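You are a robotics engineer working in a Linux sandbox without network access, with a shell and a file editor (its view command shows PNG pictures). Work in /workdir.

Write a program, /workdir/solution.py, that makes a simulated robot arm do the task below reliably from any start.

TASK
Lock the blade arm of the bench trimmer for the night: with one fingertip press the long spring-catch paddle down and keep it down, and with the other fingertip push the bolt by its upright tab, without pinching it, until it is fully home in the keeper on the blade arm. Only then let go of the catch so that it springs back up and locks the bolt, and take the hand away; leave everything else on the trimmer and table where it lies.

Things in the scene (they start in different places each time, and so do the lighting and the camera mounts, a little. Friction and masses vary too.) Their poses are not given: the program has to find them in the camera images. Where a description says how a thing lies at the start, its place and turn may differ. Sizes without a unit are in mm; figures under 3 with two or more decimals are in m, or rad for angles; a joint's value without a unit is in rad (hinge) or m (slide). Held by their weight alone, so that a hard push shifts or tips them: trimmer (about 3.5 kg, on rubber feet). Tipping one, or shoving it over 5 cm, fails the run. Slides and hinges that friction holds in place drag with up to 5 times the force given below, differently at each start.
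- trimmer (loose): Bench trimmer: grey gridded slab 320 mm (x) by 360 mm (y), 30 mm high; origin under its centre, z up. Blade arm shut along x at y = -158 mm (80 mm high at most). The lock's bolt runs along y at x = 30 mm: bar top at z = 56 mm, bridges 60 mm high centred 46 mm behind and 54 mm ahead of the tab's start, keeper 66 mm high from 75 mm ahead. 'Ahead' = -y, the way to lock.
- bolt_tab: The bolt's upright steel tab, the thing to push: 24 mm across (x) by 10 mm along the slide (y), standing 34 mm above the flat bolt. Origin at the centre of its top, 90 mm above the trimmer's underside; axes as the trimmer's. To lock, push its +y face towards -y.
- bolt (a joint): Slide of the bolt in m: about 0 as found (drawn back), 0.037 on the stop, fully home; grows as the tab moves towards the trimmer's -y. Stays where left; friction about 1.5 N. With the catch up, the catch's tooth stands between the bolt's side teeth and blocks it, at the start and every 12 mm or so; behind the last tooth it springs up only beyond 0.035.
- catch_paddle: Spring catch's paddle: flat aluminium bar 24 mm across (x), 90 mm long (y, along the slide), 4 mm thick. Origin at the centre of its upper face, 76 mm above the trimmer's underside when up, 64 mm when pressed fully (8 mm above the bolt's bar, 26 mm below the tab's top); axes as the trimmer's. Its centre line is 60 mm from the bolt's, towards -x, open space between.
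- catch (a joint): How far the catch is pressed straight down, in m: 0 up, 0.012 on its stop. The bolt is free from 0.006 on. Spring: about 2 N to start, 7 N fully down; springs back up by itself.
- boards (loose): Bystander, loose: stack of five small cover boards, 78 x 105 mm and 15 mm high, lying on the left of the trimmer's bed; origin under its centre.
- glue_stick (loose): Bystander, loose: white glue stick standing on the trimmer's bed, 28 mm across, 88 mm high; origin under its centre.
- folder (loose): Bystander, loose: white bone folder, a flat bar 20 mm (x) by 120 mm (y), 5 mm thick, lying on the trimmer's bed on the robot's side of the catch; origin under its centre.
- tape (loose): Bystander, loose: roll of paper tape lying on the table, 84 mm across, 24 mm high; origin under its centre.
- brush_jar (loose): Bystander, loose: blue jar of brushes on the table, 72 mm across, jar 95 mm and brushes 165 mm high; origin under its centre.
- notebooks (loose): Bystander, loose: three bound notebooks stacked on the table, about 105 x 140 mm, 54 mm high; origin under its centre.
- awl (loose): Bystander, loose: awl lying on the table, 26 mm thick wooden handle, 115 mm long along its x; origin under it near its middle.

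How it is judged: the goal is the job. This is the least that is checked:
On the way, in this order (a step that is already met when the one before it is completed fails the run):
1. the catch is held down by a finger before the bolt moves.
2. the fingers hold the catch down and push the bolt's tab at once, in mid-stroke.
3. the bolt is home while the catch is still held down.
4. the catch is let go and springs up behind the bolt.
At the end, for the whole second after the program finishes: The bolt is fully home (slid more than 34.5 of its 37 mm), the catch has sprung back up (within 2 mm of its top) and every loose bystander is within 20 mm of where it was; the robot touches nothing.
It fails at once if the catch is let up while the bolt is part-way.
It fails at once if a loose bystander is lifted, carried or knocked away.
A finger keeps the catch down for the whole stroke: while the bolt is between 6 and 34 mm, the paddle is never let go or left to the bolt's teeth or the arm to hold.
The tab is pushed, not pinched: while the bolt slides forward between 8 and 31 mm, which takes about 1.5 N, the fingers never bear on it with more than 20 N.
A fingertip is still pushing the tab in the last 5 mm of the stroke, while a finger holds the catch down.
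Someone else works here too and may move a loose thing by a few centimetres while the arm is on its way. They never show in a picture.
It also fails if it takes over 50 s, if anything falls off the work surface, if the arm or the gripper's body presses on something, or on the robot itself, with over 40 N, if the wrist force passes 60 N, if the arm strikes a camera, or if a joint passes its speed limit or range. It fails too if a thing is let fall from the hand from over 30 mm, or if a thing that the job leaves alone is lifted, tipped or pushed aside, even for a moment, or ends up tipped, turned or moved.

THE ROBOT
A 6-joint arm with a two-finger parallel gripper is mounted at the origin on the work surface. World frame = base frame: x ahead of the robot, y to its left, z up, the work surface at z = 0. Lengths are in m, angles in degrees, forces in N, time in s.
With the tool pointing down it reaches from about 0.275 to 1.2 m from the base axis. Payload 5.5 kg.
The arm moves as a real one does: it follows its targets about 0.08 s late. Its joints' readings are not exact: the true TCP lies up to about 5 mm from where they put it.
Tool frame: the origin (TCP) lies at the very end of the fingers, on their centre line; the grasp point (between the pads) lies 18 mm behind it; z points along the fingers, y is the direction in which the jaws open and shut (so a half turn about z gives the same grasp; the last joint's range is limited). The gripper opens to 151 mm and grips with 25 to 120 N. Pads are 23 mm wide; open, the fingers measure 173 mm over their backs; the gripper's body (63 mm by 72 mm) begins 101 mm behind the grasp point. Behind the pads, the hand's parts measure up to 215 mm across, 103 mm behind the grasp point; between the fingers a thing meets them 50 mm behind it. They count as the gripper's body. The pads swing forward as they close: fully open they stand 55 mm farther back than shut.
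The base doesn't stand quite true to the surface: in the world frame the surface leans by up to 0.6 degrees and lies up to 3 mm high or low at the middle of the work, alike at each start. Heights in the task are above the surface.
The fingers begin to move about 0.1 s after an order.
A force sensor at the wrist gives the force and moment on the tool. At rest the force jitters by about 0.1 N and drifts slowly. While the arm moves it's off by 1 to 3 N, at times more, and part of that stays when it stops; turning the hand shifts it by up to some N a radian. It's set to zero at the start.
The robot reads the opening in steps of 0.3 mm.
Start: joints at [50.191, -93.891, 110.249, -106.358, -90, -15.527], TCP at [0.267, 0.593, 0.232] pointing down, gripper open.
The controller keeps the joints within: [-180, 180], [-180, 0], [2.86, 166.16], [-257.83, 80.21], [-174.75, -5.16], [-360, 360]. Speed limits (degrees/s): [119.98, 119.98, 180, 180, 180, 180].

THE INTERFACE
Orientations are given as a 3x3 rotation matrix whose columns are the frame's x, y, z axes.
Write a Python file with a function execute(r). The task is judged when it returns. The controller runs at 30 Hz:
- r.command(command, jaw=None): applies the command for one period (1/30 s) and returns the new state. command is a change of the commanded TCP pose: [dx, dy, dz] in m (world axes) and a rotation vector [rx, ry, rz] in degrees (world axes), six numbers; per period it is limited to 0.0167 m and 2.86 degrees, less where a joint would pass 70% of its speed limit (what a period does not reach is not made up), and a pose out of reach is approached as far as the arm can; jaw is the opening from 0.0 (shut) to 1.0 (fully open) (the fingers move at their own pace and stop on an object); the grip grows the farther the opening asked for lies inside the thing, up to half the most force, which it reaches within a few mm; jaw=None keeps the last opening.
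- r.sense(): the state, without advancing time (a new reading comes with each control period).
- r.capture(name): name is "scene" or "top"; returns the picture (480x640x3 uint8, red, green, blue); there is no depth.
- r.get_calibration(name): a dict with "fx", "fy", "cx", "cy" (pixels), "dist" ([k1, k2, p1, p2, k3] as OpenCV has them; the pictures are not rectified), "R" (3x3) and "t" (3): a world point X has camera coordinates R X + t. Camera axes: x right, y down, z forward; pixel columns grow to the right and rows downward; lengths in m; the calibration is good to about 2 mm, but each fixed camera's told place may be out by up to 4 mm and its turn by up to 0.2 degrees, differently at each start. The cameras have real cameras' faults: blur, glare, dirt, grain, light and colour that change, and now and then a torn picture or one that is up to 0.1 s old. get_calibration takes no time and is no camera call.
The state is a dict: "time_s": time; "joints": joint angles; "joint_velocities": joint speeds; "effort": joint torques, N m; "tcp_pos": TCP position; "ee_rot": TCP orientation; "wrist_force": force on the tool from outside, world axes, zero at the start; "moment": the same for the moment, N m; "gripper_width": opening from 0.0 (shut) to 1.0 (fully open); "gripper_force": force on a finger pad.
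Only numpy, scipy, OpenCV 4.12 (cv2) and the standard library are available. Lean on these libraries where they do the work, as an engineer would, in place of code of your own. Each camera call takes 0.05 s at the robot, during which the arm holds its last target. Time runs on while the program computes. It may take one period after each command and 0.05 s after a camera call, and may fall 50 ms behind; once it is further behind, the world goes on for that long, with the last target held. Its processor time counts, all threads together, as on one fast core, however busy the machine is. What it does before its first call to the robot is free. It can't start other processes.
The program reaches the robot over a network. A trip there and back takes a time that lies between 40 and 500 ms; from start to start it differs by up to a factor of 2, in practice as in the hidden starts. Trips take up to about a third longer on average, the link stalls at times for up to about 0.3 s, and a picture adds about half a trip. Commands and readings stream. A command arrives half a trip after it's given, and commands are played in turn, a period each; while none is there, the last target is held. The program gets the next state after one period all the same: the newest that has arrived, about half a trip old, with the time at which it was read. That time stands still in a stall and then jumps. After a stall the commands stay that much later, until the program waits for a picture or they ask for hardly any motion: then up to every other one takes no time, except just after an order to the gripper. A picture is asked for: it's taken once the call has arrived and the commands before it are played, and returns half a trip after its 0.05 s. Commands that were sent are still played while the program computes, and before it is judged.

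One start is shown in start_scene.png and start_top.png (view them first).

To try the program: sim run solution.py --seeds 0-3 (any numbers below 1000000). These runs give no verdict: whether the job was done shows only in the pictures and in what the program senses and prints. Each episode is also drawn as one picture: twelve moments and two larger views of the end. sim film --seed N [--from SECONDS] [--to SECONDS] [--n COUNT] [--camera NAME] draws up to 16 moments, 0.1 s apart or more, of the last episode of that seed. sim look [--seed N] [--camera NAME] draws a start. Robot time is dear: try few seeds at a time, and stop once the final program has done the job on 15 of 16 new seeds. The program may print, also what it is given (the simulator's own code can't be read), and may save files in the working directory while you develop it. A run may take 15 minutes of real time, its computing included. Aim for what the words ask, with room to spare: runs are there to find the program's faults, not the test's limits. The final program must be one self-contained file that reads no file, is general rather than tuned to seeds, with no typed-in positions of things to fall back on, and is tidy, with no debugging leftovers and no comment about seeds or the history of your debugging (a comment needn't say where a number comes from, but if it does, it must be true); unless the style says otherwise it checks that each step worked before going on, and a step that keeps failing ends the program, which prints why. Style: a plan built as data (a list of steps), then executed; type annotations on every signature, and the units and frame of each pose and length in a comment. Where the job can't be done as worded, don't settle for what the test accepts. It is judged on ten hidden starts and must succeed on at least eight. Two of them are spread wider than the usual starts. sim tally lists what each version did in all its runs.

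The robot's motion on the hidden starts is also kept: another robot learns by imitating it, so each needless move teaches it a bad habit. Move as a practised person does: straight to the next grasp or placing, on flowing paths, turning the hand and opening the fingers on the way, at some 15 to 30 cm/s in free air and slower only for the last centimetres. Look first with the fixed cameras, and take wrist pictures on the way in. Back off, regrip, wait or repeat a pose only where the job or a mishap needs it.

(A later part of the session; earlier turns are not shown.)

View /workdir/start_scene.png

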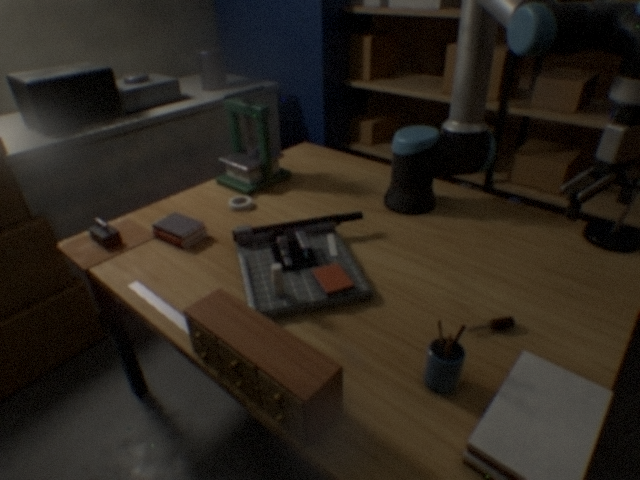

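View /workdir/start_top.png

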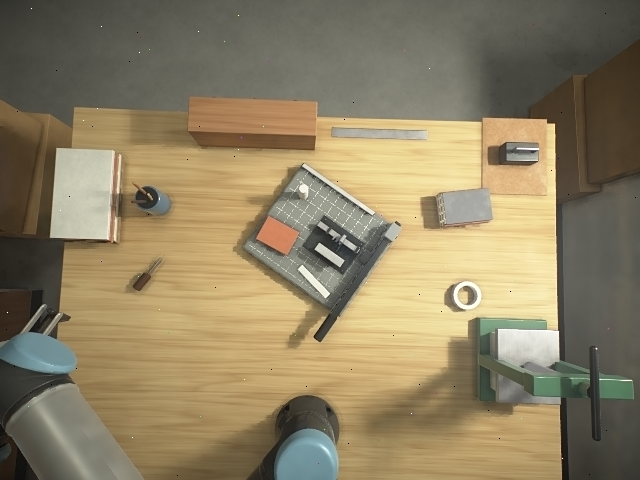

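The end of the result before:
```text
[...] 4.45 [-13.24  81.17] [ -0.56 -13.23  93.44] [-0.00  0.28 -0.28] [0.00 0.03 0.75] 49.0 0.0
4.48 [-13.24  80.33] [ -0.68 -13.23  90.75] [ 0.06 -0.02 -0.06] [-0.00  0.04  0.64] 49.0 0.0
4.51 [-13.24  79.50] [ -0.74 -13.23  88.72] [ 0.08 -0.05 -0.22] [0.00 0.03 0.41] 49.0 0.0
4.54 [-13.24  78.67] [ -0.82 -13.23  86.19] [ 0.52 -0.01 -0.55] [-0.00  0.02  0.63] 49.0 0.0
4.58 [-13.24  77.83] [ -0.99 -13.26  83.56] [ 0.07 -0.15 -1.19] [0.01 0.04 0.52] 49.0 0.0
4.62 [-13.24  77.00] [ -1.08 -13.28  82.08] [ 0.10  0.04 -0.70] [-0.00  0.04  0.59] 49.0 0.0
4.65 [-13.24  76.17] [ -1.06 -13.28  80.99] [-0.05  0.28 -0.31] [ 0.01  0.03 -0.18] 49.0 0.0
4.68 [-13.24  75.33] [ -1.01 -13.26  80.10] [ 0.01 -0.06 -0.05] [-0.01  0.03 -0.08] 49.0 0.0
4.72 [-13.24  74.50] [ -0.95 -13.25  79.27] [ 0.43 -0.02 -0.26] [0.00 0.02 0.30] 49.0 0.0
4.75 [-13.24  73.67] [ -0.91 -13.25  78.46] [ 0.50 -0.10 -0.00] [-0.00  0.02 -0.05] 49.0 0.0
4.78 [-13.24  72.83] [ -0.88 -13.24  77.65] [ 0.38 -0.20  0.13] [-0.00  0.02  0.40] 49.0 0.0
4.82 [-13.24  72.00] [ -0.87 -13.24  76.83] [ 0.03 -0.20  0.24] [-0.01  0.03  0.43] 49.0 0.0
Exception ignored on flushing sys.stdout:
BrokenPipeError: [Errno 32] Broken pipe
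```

```bash
cd /workdir; sed -n '1,75p;205,470p' solution.py; awk 'length>120' solution.py
```

```text
"""Lock the bench trimmer: one fingertip holds the catch down while the other pushes the bolt home.

The top camera finds the trimmer. With the hand just above the lock, a second picture shows whether
the trimmer has been moved and where the wrist really stands. The hand then comes down with its
fingertips 60 mm apart, one over the paddle and one behind the tab, presses the paddle and slides
along it until the bolt meets its stop. Paddle, tab and stop are each found by touch.

Frames: "world" is the robot's base frame. "trimmer" has its origin under the slab's centre, z up
and -y the way to lock. Lengths are in m, angles in rad, forces in N and times in s unless stated.
"""
from __future__ import annotations

from dataclasses import dataclass, field
from typing import Any, Callable

import cv2
import numpy as np
from scipy.interpolate import BPoly
from scipy.spatial.transform import Rotation

PERIOD = 1 / 30  # s, one controller period
UP = np.array([0.0, 0.0, 1.0])  # unit vector, world and trimmer frames

# The lock (m, trimmer frame).
HALF_SPAN = 0.030  # from the lock's centre line (x = 0) to the paddle's and to the bolt's
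PADDLE_TOP = 0.076  # z of the paddle's upper face when up
TAB_FACE = -0.042  # y of the tab's +y face with the bolt drawn back
STROKE = 0.037  # the bolt's travel
SPRING_PRELOAD = 2.0  # N at which the paddle starts to move
SPRING_RATE = 5.0 / 0.012  # N/m

# The hand (m).
FULL_OPENING = 0.151
FINGER_THICKNESS = 0.011  # along the jaws' travel
PAD_WIDTH = 0.023
JAW = (2 * HALF_SPAN - FINGER_THICKNESS) / FULL_OPENING  # share of the full opening
TIP_SETBACK = 0.003  # how far the fingertips stand behind the TCP at that opening

# Where the TCP goes (m, trimmer frame).
TAB_GAP = 0.017  # between finger and tab on the way down: room for camera and arm errors
START_Y = TAB_FACE + TAB_GAP + PAD_WIDTH / 2
TOUCH_Z = PADDLE_TOP - TIP_SETBACK  # where the paddle should be met
HEIGHT_DOUBT = 0.009  # how far from TOUCH_Z it may be met
HOVER_Z = 0.103  # fingertips clear of the tab
CRUISE_Z = 0.240  # fingertips clear of everything on the way
LEAVE_Z = 0.170
PRESS_DEPTH = 0.0095  # between freeing the bolt (6 mm) and the catch's stop (12 mm)
SEAT_LENGTH = 0.004  # the end of the stroke, which is taken slowly
BACK_OFF = 0.003  # frees the tab before the finger rises
SIDE_STEP = 0.010  # along x, to try beside a place where no paddle was met
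POSE_DOUBT = 0.004  # by how much two measurements of one place may differ
BLEND = 0.014  # the largest sideways miss that is made up on the way down

# Speeds (m/s) and acceleration (m/s^2).
FREE_SPEED = 0.28
NEAR_SPEED = 0.08
PRESS_SPEED = 0.025
PUSH_SPEED = 0.035
SEAT_SPEED = 0.006
RELEASE_SPEED = 0.04
ACCELERATION = 0.6

# How far the target may run ahead of the last reading (m): this bounds the force when readings are late.
PRESS_LEAD = 0.008
PUSH_LEAD = 0.012
SEAT_LEAD = 0.002

# Forces (N).
TOUCH_FORCE = 0.7  # on the pads: a fingertip has met something
WRIST_TOUCH_FORCE = 3.0  # the same at the wrist, whose reading is coarser
STOP_FORCE = 4.0  # over the sliding drag: the bolt has met its stop
JAM_FORCE = 12.0  # over what the step should take: something is in the way

ATTEMPTS = 3
STEP_TIME = 8.0  # s that a move by feel may take
    def hand_error(self, tcp: np.ndarray) -> np.ndarray | None:
        """Where the wrist's cap shows the TCP to be, less its reading `tcp` (m, world x and y), if it shows."""
        shifts = np.arange(-0.016, 0.0161, 0.001)  # m
        poses = np.stack(np.meshgrid(tcp[0] + shifts, tcp[1] + shifts, [0.0]), axis=-1).reshape(-1, 3)
        angles = np.linspace(0, 2 * np.pi, 60, endpoint=False)
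        rays = np.column_stack([np.cos(angles), np.sin(angles), np.zeros_like(angles)])
        support = np.zeros(len(poses))
        for radius in CAP_RADII:
            inside, outside = (self.sample(self.channels[WARM], poses, r * rays + (tcp[2] + CAP_HEIGHT) * UP)
                               for r in (radius - 0.003, radius + 0.003))
            rise = outside - inside
            support = np.maximum(support, (rise / (np.abs(rise) + 0.1)).mean(axis=1))
        if support.max() < CAP_SUPPORT:
            return None
        return poses[support.argmax(), :2] + CAP_TO_TCP - tcp[:2]

    def search(self) -> tuple[Pose, float]:
        """Find the trimmer anywhere in the arm's reach by its lock, and give its edge support."""
        cell, half = 0.004, 24  # m per cell of the plan view; cells from the template's centre to its rim
        xs, ys = np.arange(0.1, 1.1, cell), np.arange(-0.7, 0.7, cell)  # m, world frame
        ground = np.stack(np.meshgrid(xs, ys, [0.06], indexing="ij"), axis=-1).reshape(len(xs), -1, 3)
        plan = np.vstack([self.sample(self.grey, np.zeros((1, 3)), row) for row in ground])
        along_x, along_y = np.mgrid[-half:half + 1, -half:half + 1] * cell * 1000  # mm, world axes
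        found = []
        for yaw in np.radians(np.arange(-180, 180, 6)):
            x = np.cos(yaw) * along_x + np.sin(yaw) * along_y
            y = np.cos(yaw) * along_y - np.sin(yaw) * along_x + LOCK_CENTRE_Y * 1000
            template = np.full(x.shape, BED_SHADE, np.float32)
            for (x0, x1), (y0, y1), shade in LOCK_PATCHES:
                template[(x > x0) & (x < x1) & (y > y0) & (y < y1)] = shade
            _, match, _, (column, row) = cv2.minMaxLoc(cv2.matchTemplate(plan, template, cv2.TM_CCOEFF_NORMED))
            origin = Pose(xs[row + half], ys[column + half], yaw).to_world(0, -LOCK_CENTRE_Y, 0)
            found.append((match, Pose(origin[0], origin[1], yaw)))
        found.sort(key=lambda item: -item[0])
        return max((self.fit(pose, 0.012, np.radians(6)) for _, pose in found[:3]), key=lambda item: item[1])


# ---------------------------------------------------------------------------------------- motion

class Arm:
    """The robot, with the target it has been given so far and the states it has sent back."""

    def __init__(self, robot: Any) -> None:
        self.robot = robot
        self.states: list[dict[str, Any]] = [robot.sense()]
        self.speed = 0.0  # m/s, of the target
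        self.adopt_reading()

    @property
    def state(self) -> dict[str, Any]:
        """The newest state."""
        return self.states[-1]

    def adopt_reading(self) -> None:
        """Take the resting arm's pose for the target."""
        self.target = np.array(self.state["tcp_pos"], float)  # m, world frame
        jaw_axis = np.asarray(self.state["ee_rot"])[:, 1]
        self.heading = float(np.arctan2(jaw_axis[1], jaw_axis[0]))  # rad, of the jaws' line, world frame

    def turn_to(self, yaw: float) -> float:
        """The shortest turn (rad) that lays the jaws' line along `yaw` (rad, world frame)."""
        return (yaw - self.heading + np.pi / 2) % np.pi - np.pi / 2

    def look(self) -> View:
        """A picture from the top camera."""
        view = View(self.robot.capture("top"), self.robot.get_calibration("top"))
        self.states.append(self.robot.sense())
        self.speed = 0.0
        return view

    def step(self, shift: np.ndarray, turn: float = 0.0) -> None:
        """One period: move the target by `shift` (m, world axes) and `turn` rad about the vertical."""
        self.states.append(self.robot.command([*shift, 0.0, 0.0, np.degrees(turn)], JAW))
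        self.target = self.target + shift
        self.heading += turn
        self.speed = float(np.linalg.norm(shift)) / PERIOD

    def creep(self, direction: np.ndarray, speed: float, lead: float) -> None:
        """One period along `direction` (unit, world axes) at `speed` m/s, at most `lead` m past the last reading."""
        room = lead - (self.target - self.state["tcp_pos"]) @ direction
        pace = min(speed, self.speed + ACCELERATION * PERIOD)
        self.step(direction * max(0.0, min(pace * PERIOD, room)))

    def sweep(self, controls: list[np.ndarray], yaw: float, speed: float, final: float = 0.0) -> None:
        """Follow the Bezier curve from the target through `controls` (m, world frame) at `speed` m/s.

        On the way the jaws' line turns onto `yaw` (rad, world frame). The move ends at `final` m/s.
        """
        curve = BPoly(np.array([self.target, *controls])[:, None], [0, 1])(np.linspace(0, 1, 200))
        arc = np.append(0, np.cumsum(np.linalg.norm(np.diff(curve, axis=0), axis=1)))
        turn = self.turn_to(yaw)
        length = max(arc[-1], abs(turn) * 0.25)  # m; a large turn slows a short move down
        done, pace = 0.0, self.speed
        while done < length:
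            pace = min(speed, pace + ACCELERATION * PERIOD, braking_speed(length - done, final))
            advance = min(pace * PERIOD, length - done)
            done += advance
            point = np.array([np.interp(done / length * arc[-1], arc, axis) for axis in curve.T])
            self.step(point - self.target, turn * advance / length)


def braking_speed(distance: float, final: float = 0.0) -> float:
    """The speed (m/s) from which the target can slow to `final` m/s within `distance` m."""
    return float(np.sqrt(final ** 2 + 2 * ACCELERATION * max(distance, 0.0)))


# ----------------------------------------------------------------------------------------- steps

@dataclass(frozen=True)
class Feel:
    """One reading in the trimmer frame."""
    y: float  # m, of the TCP
    z: float  # m, of the TCP
    resistance: float  # N on the hand along +y, against the stroke
    lift: float  # N on the hand along +z
    pads: float  # N on the two pads together


@dataclass
class Job:
    """What the steps hand on to each other."""
    arm: Arm
    seen: Pose = field(init=False)  # the trimmer as the camera places it
    hand_error: np.ndarray | None = None  # m, world x and y: the TCP by the camera less the TCP by the joints
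    tare: np.ndarray = field(init=False)  # N, world axes: the wrist's reading with the hand free
    paddle_z: float = field(init=False)  # m, trimmer frame: the TCP's z where the paddle was met
    tab_y: float | None = None  # m, trimmer frame: the TCP's y where the tab was met
    side: float = 0.0  # m, trimmer frame: the x along which the TCP works
    depth: float = PRESS_DEPTH  # m by which the paddle is pressed
    trace: list[Feel] = field(default_factory=list)  # readings taken while sliding along the paddle

    @property
    def pose(self) -> Pose:
        """The trimmer where the joints' readings will find it."""
        dx, dy = (0.0, 0.0) if self.hand_error is None else self.hand_error
        return Pose(self.seen.x - dx, self.seen.y - dy, self.seen.yaw)

    @property
    def target(self) -> np.ndarray:
        """The TCP's target (m, trimmer frame)."""
        return self.pose.from_world(self.arm.target)

    def feel(self, state: dict[str, Any]) -> Feel:
        """A state of the robot as a reading in the trimmer frame."""
        _, y, z = self.pose.from_world(np.asarray(state["tcp_pos"]))
        _, resistance, lift = self.pose.axes.T @ (state["wrist_force"] - self.tare)
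        return Feel(y, z, resistance, lift, 2 * state["gripper_force"])

    def point(self, y: float, z: float) -> np.ndarray:
        """The TCP's place (m, world frame) at `y` and `z` over the lock (m, trimmer frame)."""
        return self.pose.to_world(self.side, y, z)

    def move(self, waypoints: list[tuple[float, float]], speed: float, final: float = 0.0) -> None:
        """Sweep through control points (y, z; m, trimmer frame) at `speed` m/s, ending at `final` m/s."""
        self.arm.sweep([self.point(y, z) for y, z in waypoints], self.pose.yaw, speed, final)


def find_trimmer(job: Job) -> None:
    """Locate the trimmer while the arm is out of the picture."""
    job.seen, support = job.arm.look().search()
    if support < SUPPORT_CLEAR:
        raise StepFailed(f"nothing in the picture matches the trimmer (edge support {support:.2f})")


def approach(job: Job) -> None:
    """Swing over the table and down to just above the lock, turning and narrowing the hand on the way."""
    above, hover = job.point(START_Y, CRUISE_Z), job.point(START_Y, HOVER_Z)
    midway = np.append((job.arm.target + above)[:2] / 2, CRUISE_Z)
    job.arm.sweep([midway, above, hover], job.pose.yaw, FREE_SPEED)


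def check_alignment(job: Job) -> None:
    """Look at the wrist and at what it leaves visible of the trimmer; check that the hand is over the lock."""
    arm = job.arm
    view = arm.look()
    tcp = np.asarray(arm.state["tcp_pos"])  # m, world frame
    if job.hand_error is None:
        job.hand_error = view.hand_error(tcp)
    near, far = view.fit(job.seen, 0.0, 0.0), view.fit(job.seen, 0.06, np.radians(15))
    seen, support = far if far[1] > near[1] + SUPPORT_GAIN else near
    if np.linalg.norm(seen.to_world(0.0, START_Y, 0.0) - job.seen.to_world(0.0, START_Y, 0.0)) > POSE_DOUBT:
        if support < SUPPORT_HIDDEN:
            raise StepFailed(f"the trimmer cannot be made out under the arm (edge support {support:.2f})")
        job.seen = seen
    miss = np.linalg.norm(job.point(START_Y, HOVER_Z) - tcp)
    if miss > BLEND or np.linalg.norm(arm.target - tcp) > POSE_DOUBT:
        raise StepFailed(f"the hand stands {miss * 1000:.0f} mm from its place above the lock")
    if abs(arm.state["gripper_width"] - JAW) * FULL_OPENING > 0.002:
        raise StepFailed("the fingers are not at their opening")
    job.tare = np.array(arm.state["wrist_force"])


def realign(job: Job) -> None:
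    """Shift the resting hand to its place above the lock."""
    job.arm.adopt_reading()
    job.move([(START_Y, HOVER_Z)], FREE_SPEED)


def press_catch(job: Job) -> None:
    """Come down until a fingertip meets the paddle, and press it by a set depth from there."""
    arm = job.arm
    highest_z = TOUCH_Z + HEIGHT_DOUBT  # m, trimmer frame: the paddle may be met from here on
    job.move([(START_Y, HOVER_Z), (START_Y, highest_z)], NEAR_SPEED, final=PRESS_SPEED)
    for _ in range(round(STEP_TIME / PERIOD)):
        arm.creep(-UP, PRESS_SPEED, PRESS_LEAD + max(job.feel(arm.state).z - highest_z, 0.0))
        before, now = (job.feel(state) for state in arm.states[-2:])
        lift = min(before.lift, now.lift)
        if now.pads > TOUCH_FORCE or lift > WRIST_TOUCH_FORCE:
            break
        if now.z < TOUCH_Z - HEIGHT_DOUBT:
            raise StepFailed("no paddle under the finger")
    else:
        raise StepFailed("the hand does not come down")
    job.paddle_z = now.z + max(max(now.pads, lift) - SPRING_PRELOAD, 0.0) / SPRING_RATE
    if job.paddle_z > highest_z:
        raise StepFailed("a finger met something above the paddle")
    job.move([(START_Y, job.paddle_z - job.depth)], PRESS_SPEED)


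def rise_and_look(job: Job) -> None:
    """Go back above the lock and line up anew; if the trimmer has not moved, try a little to one side."""
    known = job.seen
    job.move([(START_Y, HOVER_Z)], NEAR_SPEED)
    perform(ALIGN, job)
    if job.seen == known:
        job.side = SIDE_STEP if job.side < 0 else -SIDE_STEP


def push_bolt(job: Job) -> None:
    """Slide along the pressed paddle, take the tab along and bring the bolt gently onto its stop."""
    arm, trace, ahead = job.arm, job.trace, -job.pose.axes[:, 1]
    start_y = job.target[1]  # m, trimmer frame, as are all y here
    for _ in range(round(STEP_TIME / PERIOD)):
        seat_y = (START_Y if job.tab_y is None else job.tab_y) - STROKE + SEAT_LENGTH
        speed = min(PUSH_SPEED, braking_speed(job.target[1] - seat_y, SEAT_SPEED))
        arm.creep(ahead, speed, min(PUSH_LEAD, SEAT_LEAD + max(job.feel(arm.state).y - seat_y, 0.0)))
        now = job.feel(arm.state)
        if start_y - now.y < 0.0005:
            continue
        trace.append(now)
        if max(now.pads, now.lift) < SPRING_PRELOAD:
            raise StepFailed("the finger is not on the paddle")
        if job.tab_y is None and now.pads > trace[0].pads + TOUCH_FORCE:
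            job.tab_y = trace[-2].y
        drag = [past.resistance for past in trace if 0.001 < past.y - now.y < 0.008]
        excess = now.resistance - np.median(drag) if drag else 0.0
        if now.y < seat_y and excess > STOP_FORCE:
            return
        if excess > JAM_FORCE:
            raise StepFailed("the bolt is blocked short of home")
        if now.y < START_Y - 2 * TAB_GAP - STROKE:
            break
    raise StepFailed("the bolt's stop was not met")


def ease_and_press(job: Job) -> None:
    """Take the load off the tab and press the catch a little deeper."""
    job.depth += 0.001
    job.move([(job.feel(job.arm.state).y + BACK_OFF, job.paddle_z - job.depth)], PRESS_SPEED)


def release_catch(job: Job) -> None:
    """Ease off the tab, let the paddle rise under the finger and carry on up, clear of the trimmer."""
    arm = job.arm
    first = len(arm.states)
    y = job.feel(arm.state).y + BACK_OFF
```

```bash
cd /workdir; python3 - <<'E'
s=open('solution.py').read()
def rep(a,b):
    global s
    assert s.count(a)==1,a
    s=s.replace(a,b)
rep("if job.tab_y is None and now.pads >","if job.tab_y is None and now.y > seat_y and now.pads >")
rep("if 0.001 < past.y - now.y < 0.008]","if past.y - now.y > 0.001][-10:]")
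rep("JAM_FORCE = 12.0  # over what the step should take: something is in the way","JAM_FORCE = 13.0  # over the sliding drag, short of home: something is in the way")
rep("    y = job.feel(arm.state).y + BACK_OFF\n","    y = job.feel(arm.state).y + BACK_OFF  # m, trimmer frame\n")
rep("    y = job.target[1]\n","    y = job.target[1]  # m, trimmer frame\n")
open('solution.py','w').write(s)
E
sim run solution.py --seeds 200-207 | grep -v 'printed'
```

```text
seed 200: ran (9.51 s, 0.23 s of it while the program computed)
  peaks (forces smoothed over 0.04 s; joint_speed as a share of its limit): {'wrist_N': 25.85, 'joint_speed': 0.28}
    The bolt is home and the catch is up.
seed 201: ran (9.57 s, 0.23 s of it while the program computed)
  peaks (forces smoothed over 0.04 s; joint_speed as a share of its limit): {'wrist_N': 24.82, 'joint_speed': 0.29}
    The bolt is home and the catch is up.
seed 202: ran (9.81 s, 0.12 s of it while the program computed)
  peaks (forces smoothed over 0.04 s; joint_speed as a share of its limit): {'wrist_N': 22.85, 'joint_speed': 0.3}
    The bolt is home and the catch is up.
seed 203: ran (9.72 s, 0.07 s of it while the program computed)
  peaks (forces smoothed over 0.04 s; joint_speed as a share of its limit): {'wrist_N': 24.61, 'joint_speed': 0.25}
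    The bolt is home and the catch is up.
seed 204: ran (9.25 s, 0.21 s of it while the program computed)
  peaks (forces smoothed over 0.04 s; joint_speed as a share of its limit): {'wrist_N': 25.34, 'joint_speed': 0.29}
    The bolt is home and the catch is up.
seed 205: ran (9.6 s, 0.17 s of it while the program computed)
  peaks (forces smoothed over 0.04 s; joint_speed as a share of its limit): {'wrist_N': 19.97, 'joint_speed': 0.26}
    The bolt is home and the catch is up.
seed 206: ran (9.95 s, 0.18 s of it while the program computed)
  peaks (forces smoothed over 0.04 s; joint_speed as a share of its limit): {'wrist_N': 22.87, 'joint_speed': 0.28}
    The bolt is home and the catch is up.
seed 207: ran (9.37 s, 0.14 s of it while the program computed)
  peaks (forces smoothed over 0.04 s; joint_speed as a share of its limit): {'wrist_N': 23.22, 'joint_speed': 0.28}
    The bolt is home and the catch is up.
seed 200 drawn, picture: /workdir/pics/film_42_200.png
seed 201 drawn, picture: /workdir/pics/film_42_201.png
seed 202 drawn, picture: /workdir/pics/film_42_202.png
seed 203 drawn, picture: /workdir/pics/film_42_203.png
seed 204 drawn, picture: /workdir/pics/film_42_204.png
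seed 205 drawn, picture: /workdir/pics/film_42_205.png
seed 206 drawn, picture: /workdir/pics/film_42_206.png
seed 207 drawn, picture: /workdir/pics/film_42_207.png
8 run
```

```bash
cd /workdir; sim run solution.py --seeds 208-215 | grep -v 'printed\|drawn'; sim tally | tail -8; python3 -c "
import cv2,glob,numpy as np
fs=sorted(glob.glob('pics/film_*_2[01][0-9].png'),key=lambda f:f[-7:]);print(len(fs))
ims=[cv2.resize(cv2.imread(f)[800:1040,770:1070],None,fx=1.6,fy=1.6,interpolation=cv2.INTER_CUBIC) for f in fs]
cv2.imwrite('z.png',np.vstack([np.hstack(ims[i:i+4]) for i in range(0,16,4)]))"
```

View /workdir/z.png

```text
seed 208: ran (9.0 s, 0.17 s of it while the program computed)
  peaks (forces smoothed over 0.04 s; joint_speed as a share of its limit): {'wrist_N': 24.48, 'joint_speed': 0.27}
    The bolt is home and the catch is up.
seed 209: ran (9.72 s, 0.08 s of it while the program computed)
  peaks (forces smoothed over 0.04 s; joint_speed as a share of its limit): {'wrist_N': 24.47, 'joint_speed': 0.25}
    The bolt is home and the catch is up.
seed 210: ran (9.41 s, 0.23 s of it while the program computed)
  peaks (forces smoothed over 0.04 s; joint_speed as a share of its limit): {'wrist_N': 30.65, 'joint_speed': 0.33}
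    The bolt is home and the catch is up.
seed 211: ran (9.37 s, 0.17 s of it while the program computed)
  peaks (forces smoothed over 0.04 s; joint_speed as a share of its limit): {'wrist_N': 25.22, 'joint_speed': 0.3}
    The bolt is home and the catch is up.
seed 212: ran (9.57 s, 0.14 s of it while the program computed)
  peaks (forces smoothed over 0.04 s; joint_speed as a share of its limit): {'wrist_N': 26.04, 'joint_speed': 0.34}
    The bolt is home and the catch is up.
seed 213: ran (9.26 s, 0.21 s of it while the program computed)
  peaks (forces smoothed over 0.04 s; joint_speed as a share of its limit): {'wrist_N': 24.37, 'joint_speed': 0.31}
    The bolt is home and the catch is up.
seed 214: ran (9.77 s, 0.18 s of it while the program computed)
  peaks (forces smoothed over 0.04 s; joint_speed as a share of its limit): {'wrist_N': 32.17, 'joint_speed': 0.33}
    The bolt is home and the catch is up.
seed 215: ran (9.96 s, 0.19 s of it while the program computed)
  peaks (forces smoothed over 0.04 s; joint_speed as a share of its limit): {'wrist_N': 28.56, 'joint_speed': 0.28}
    The bolt is home and the catch is up.
8 run
version 6, t.py: 1 runs, on seeds 2; peak wrist force 17 N, highest fall 0 mm, largest shift of a thing to be left alone 0 mm
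version 7, t.py: 3 runs, on seeds 1-3; peak wrist force 3 N, highest fall 0 mm, largest shift of a thing to be left alone 0 mm
version 8, t.py: 1 runs, on seeds 3; peak wrist force 3 N, highest fall 0 mm, largest shift of a thing to be left alone 0 mm
version 9, t.py: 5 runs, on seeds 0,8,10-12; peak wrist force 7 N, highest fall 0 mm, largest shift of a thing to be left alone 0 mm
version 10, t.py: 4 runs, on seeds 109,116,123,144; peak wrist force 29 N, highest fall 0 mm, largest shift of a thing to be left alone 0 mm
version 11, t.py: 2 runs, on seeds 11,144; peak wrist force 25 N, highest fall 0 mm, largest shift of a thing to be left alone 0 mm
version 12, t.py: 1 runs, on seeds 109; peak wrist force 17 N, highest fall 0 mm, largest shift of a thing to be left alone 0 mm
version 13, solution.py as it stands: 16 runs, on seeds 200-215; peak wrist force 32 N, highest fall 0 mm, largest shift of a thing to be left alone 0 mm
16
```

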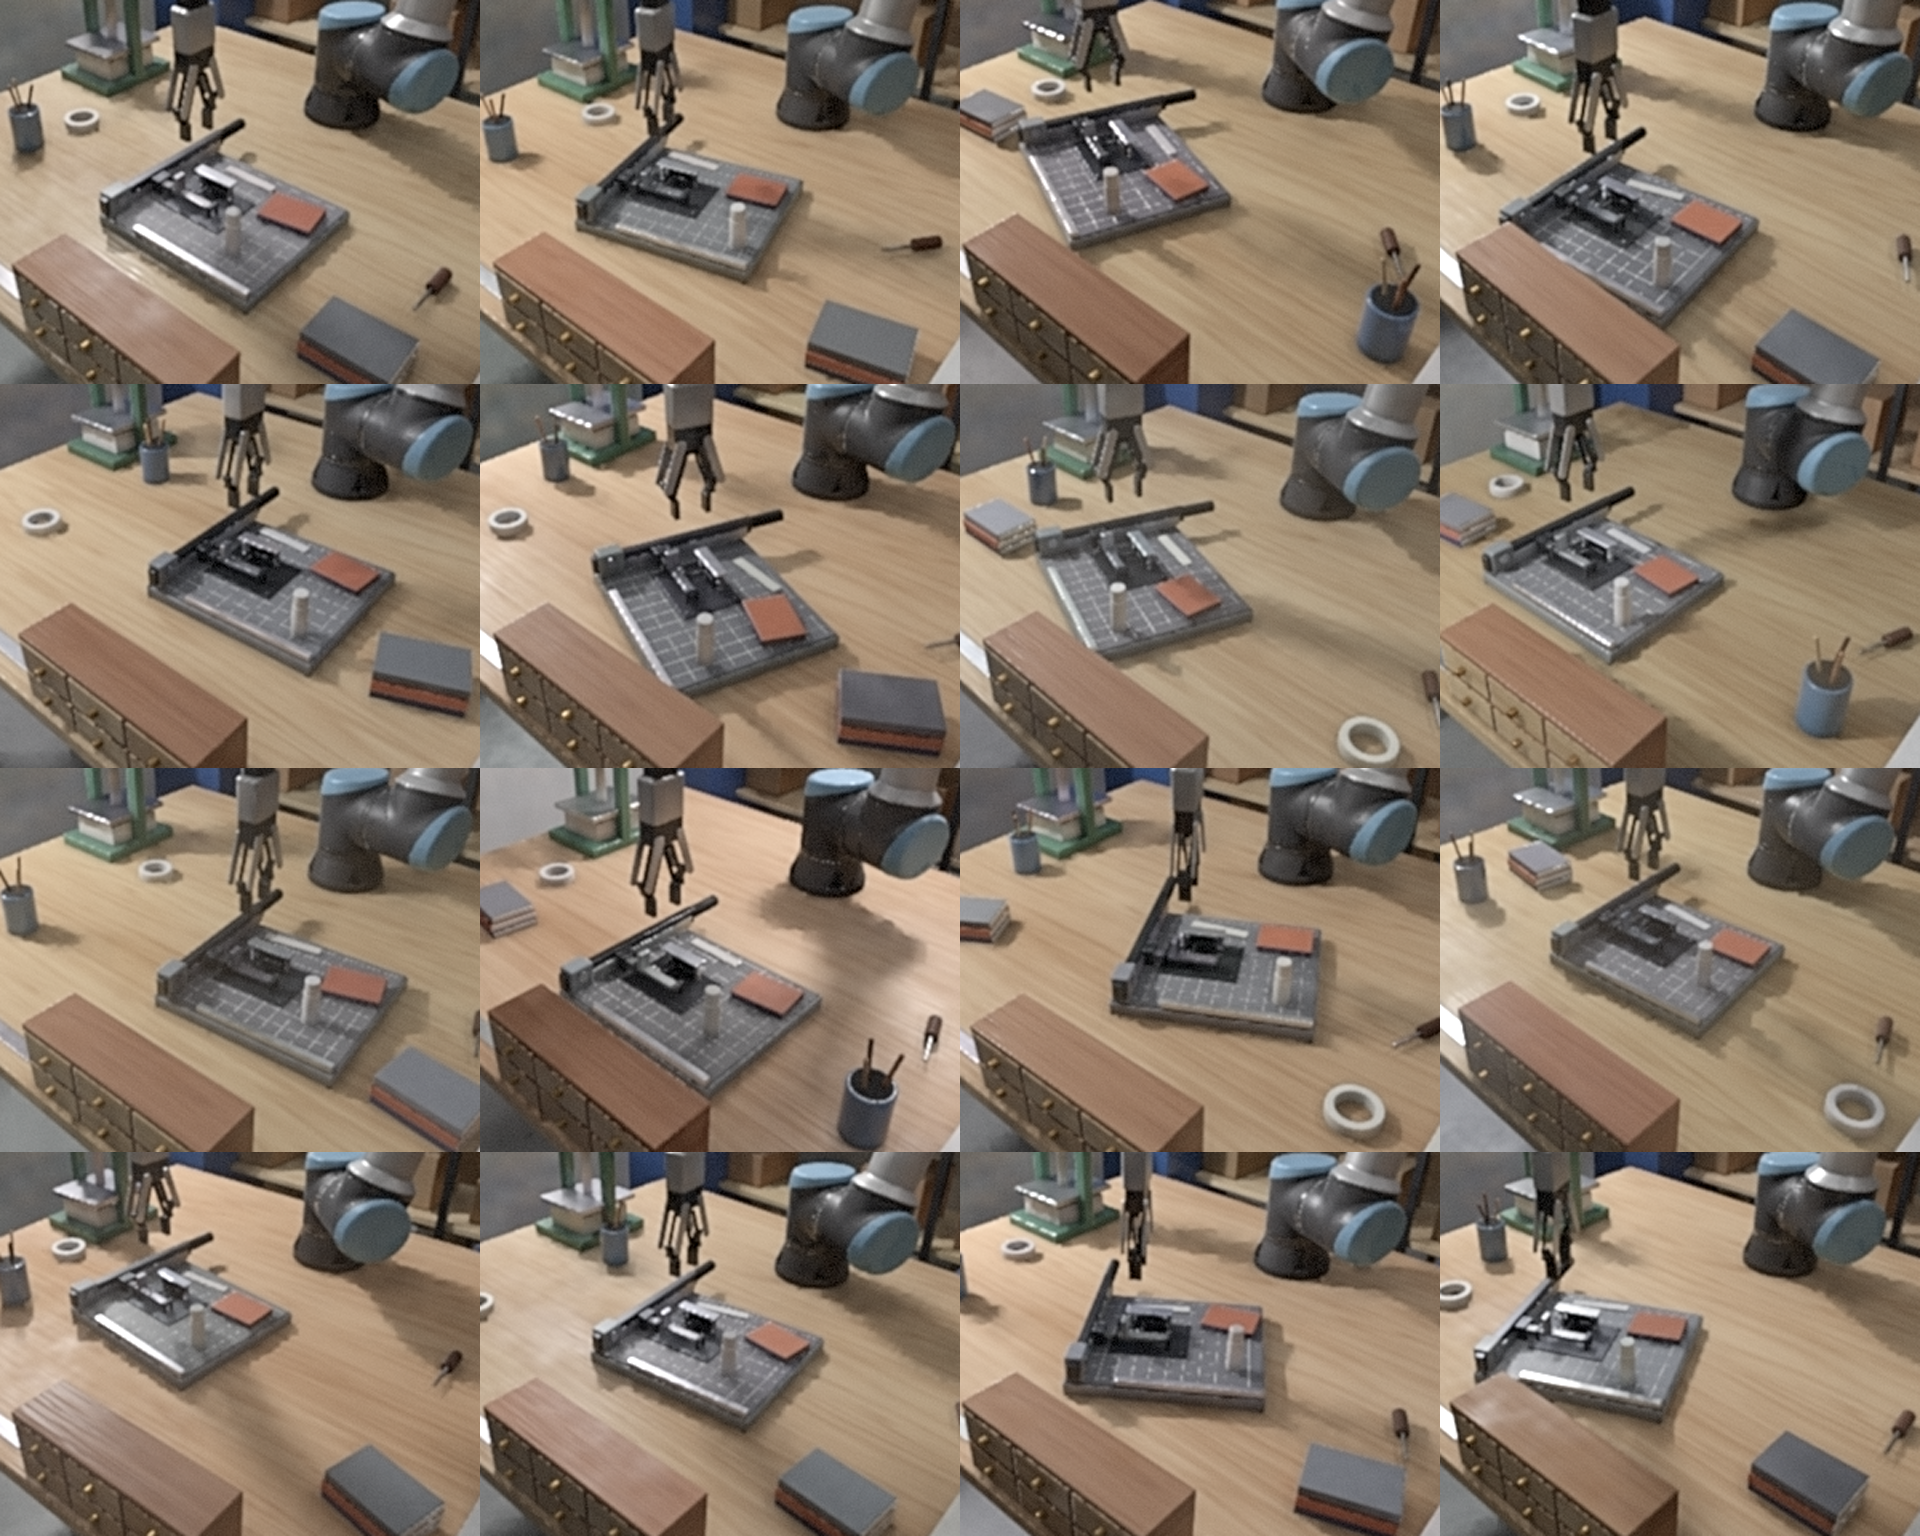

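```bash
cd /workdir; sim tally; mkdir -p dev && mv a*.py probe*.py dev.py head.py tail0.py wrap.py t.py show.py summ.py *.npy z*.png data looks dev/; rm -rf __pycache__; ls
```

```text
versions 1-1: 4 runs
version 2, probe2.py: 6 runs, on seeds 4-9; peak wrist force 6 N, highest fall 0 mm, largest shift of a thing to be left alone 0 mm
version 3, t.py: 2 runs, on seeds 0-1; peak wrist force 31 N, highest fall 0 mm, largest shift of a thing to be left alone 1 mm
version 4, t.py: 4 runs, on seeds 2-5; peak wrist force 25 N, highest fall 0 mm, largest shift of a thing to be left alone 0 mm
version 5, t.py: 1 runs, on seeds 2; peak wrist force 2 N, highest fall 0 mm, largest shift of a thing to be left alone 0 mm
version 6, t.py: 1 runs, on seeds 2; peak wrist force 17 N, highest fall 0 mm, largest shift of a thing to be left alone 0 mm
version 7, t.py: 3 runs, on seeds 1-3; peak wrist force 3 N, highest fall 0 mm, largest shift of a thing to be left alone 0 mm
version 8, t.py: 1 runs, on seeds 3; peak wrist force 3 N, highest fall 0 mm, largest shift of a thing to be left alone 0 mm
version 9, t.py: 5 runs, on seeds 0,8,10-12; peak wrist force 7 N, highest fall 0 mm, largest shift of a thing to be left alone 0 mm
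version 10, t.py: 4 runs, on seeds 109,116,123,144; peak wrist force 29 N, highest fall 0 mm, largest shift of a thing to be left alone 0 mm
version 11, t.py: 2 runs, on seeds 11,144; peak wrist force 25 N, highest fall 0 mm, largest shift of a thing to be left alone 0 mm
version 12, t.py: 1 runs, on seeds 109; peak wrist force 17 N, highest fall 0 mm, largest shift of a thing to be left alone 0 mm
version 13, solution.py as it stands: 16 runs, on seeds 200-215; peak wrist force 32 N, highest fall 0 mm, largest shift of a thing to be left alone 0 mm
dev
pics
solution.py
start_scene.png
start_top.png
```

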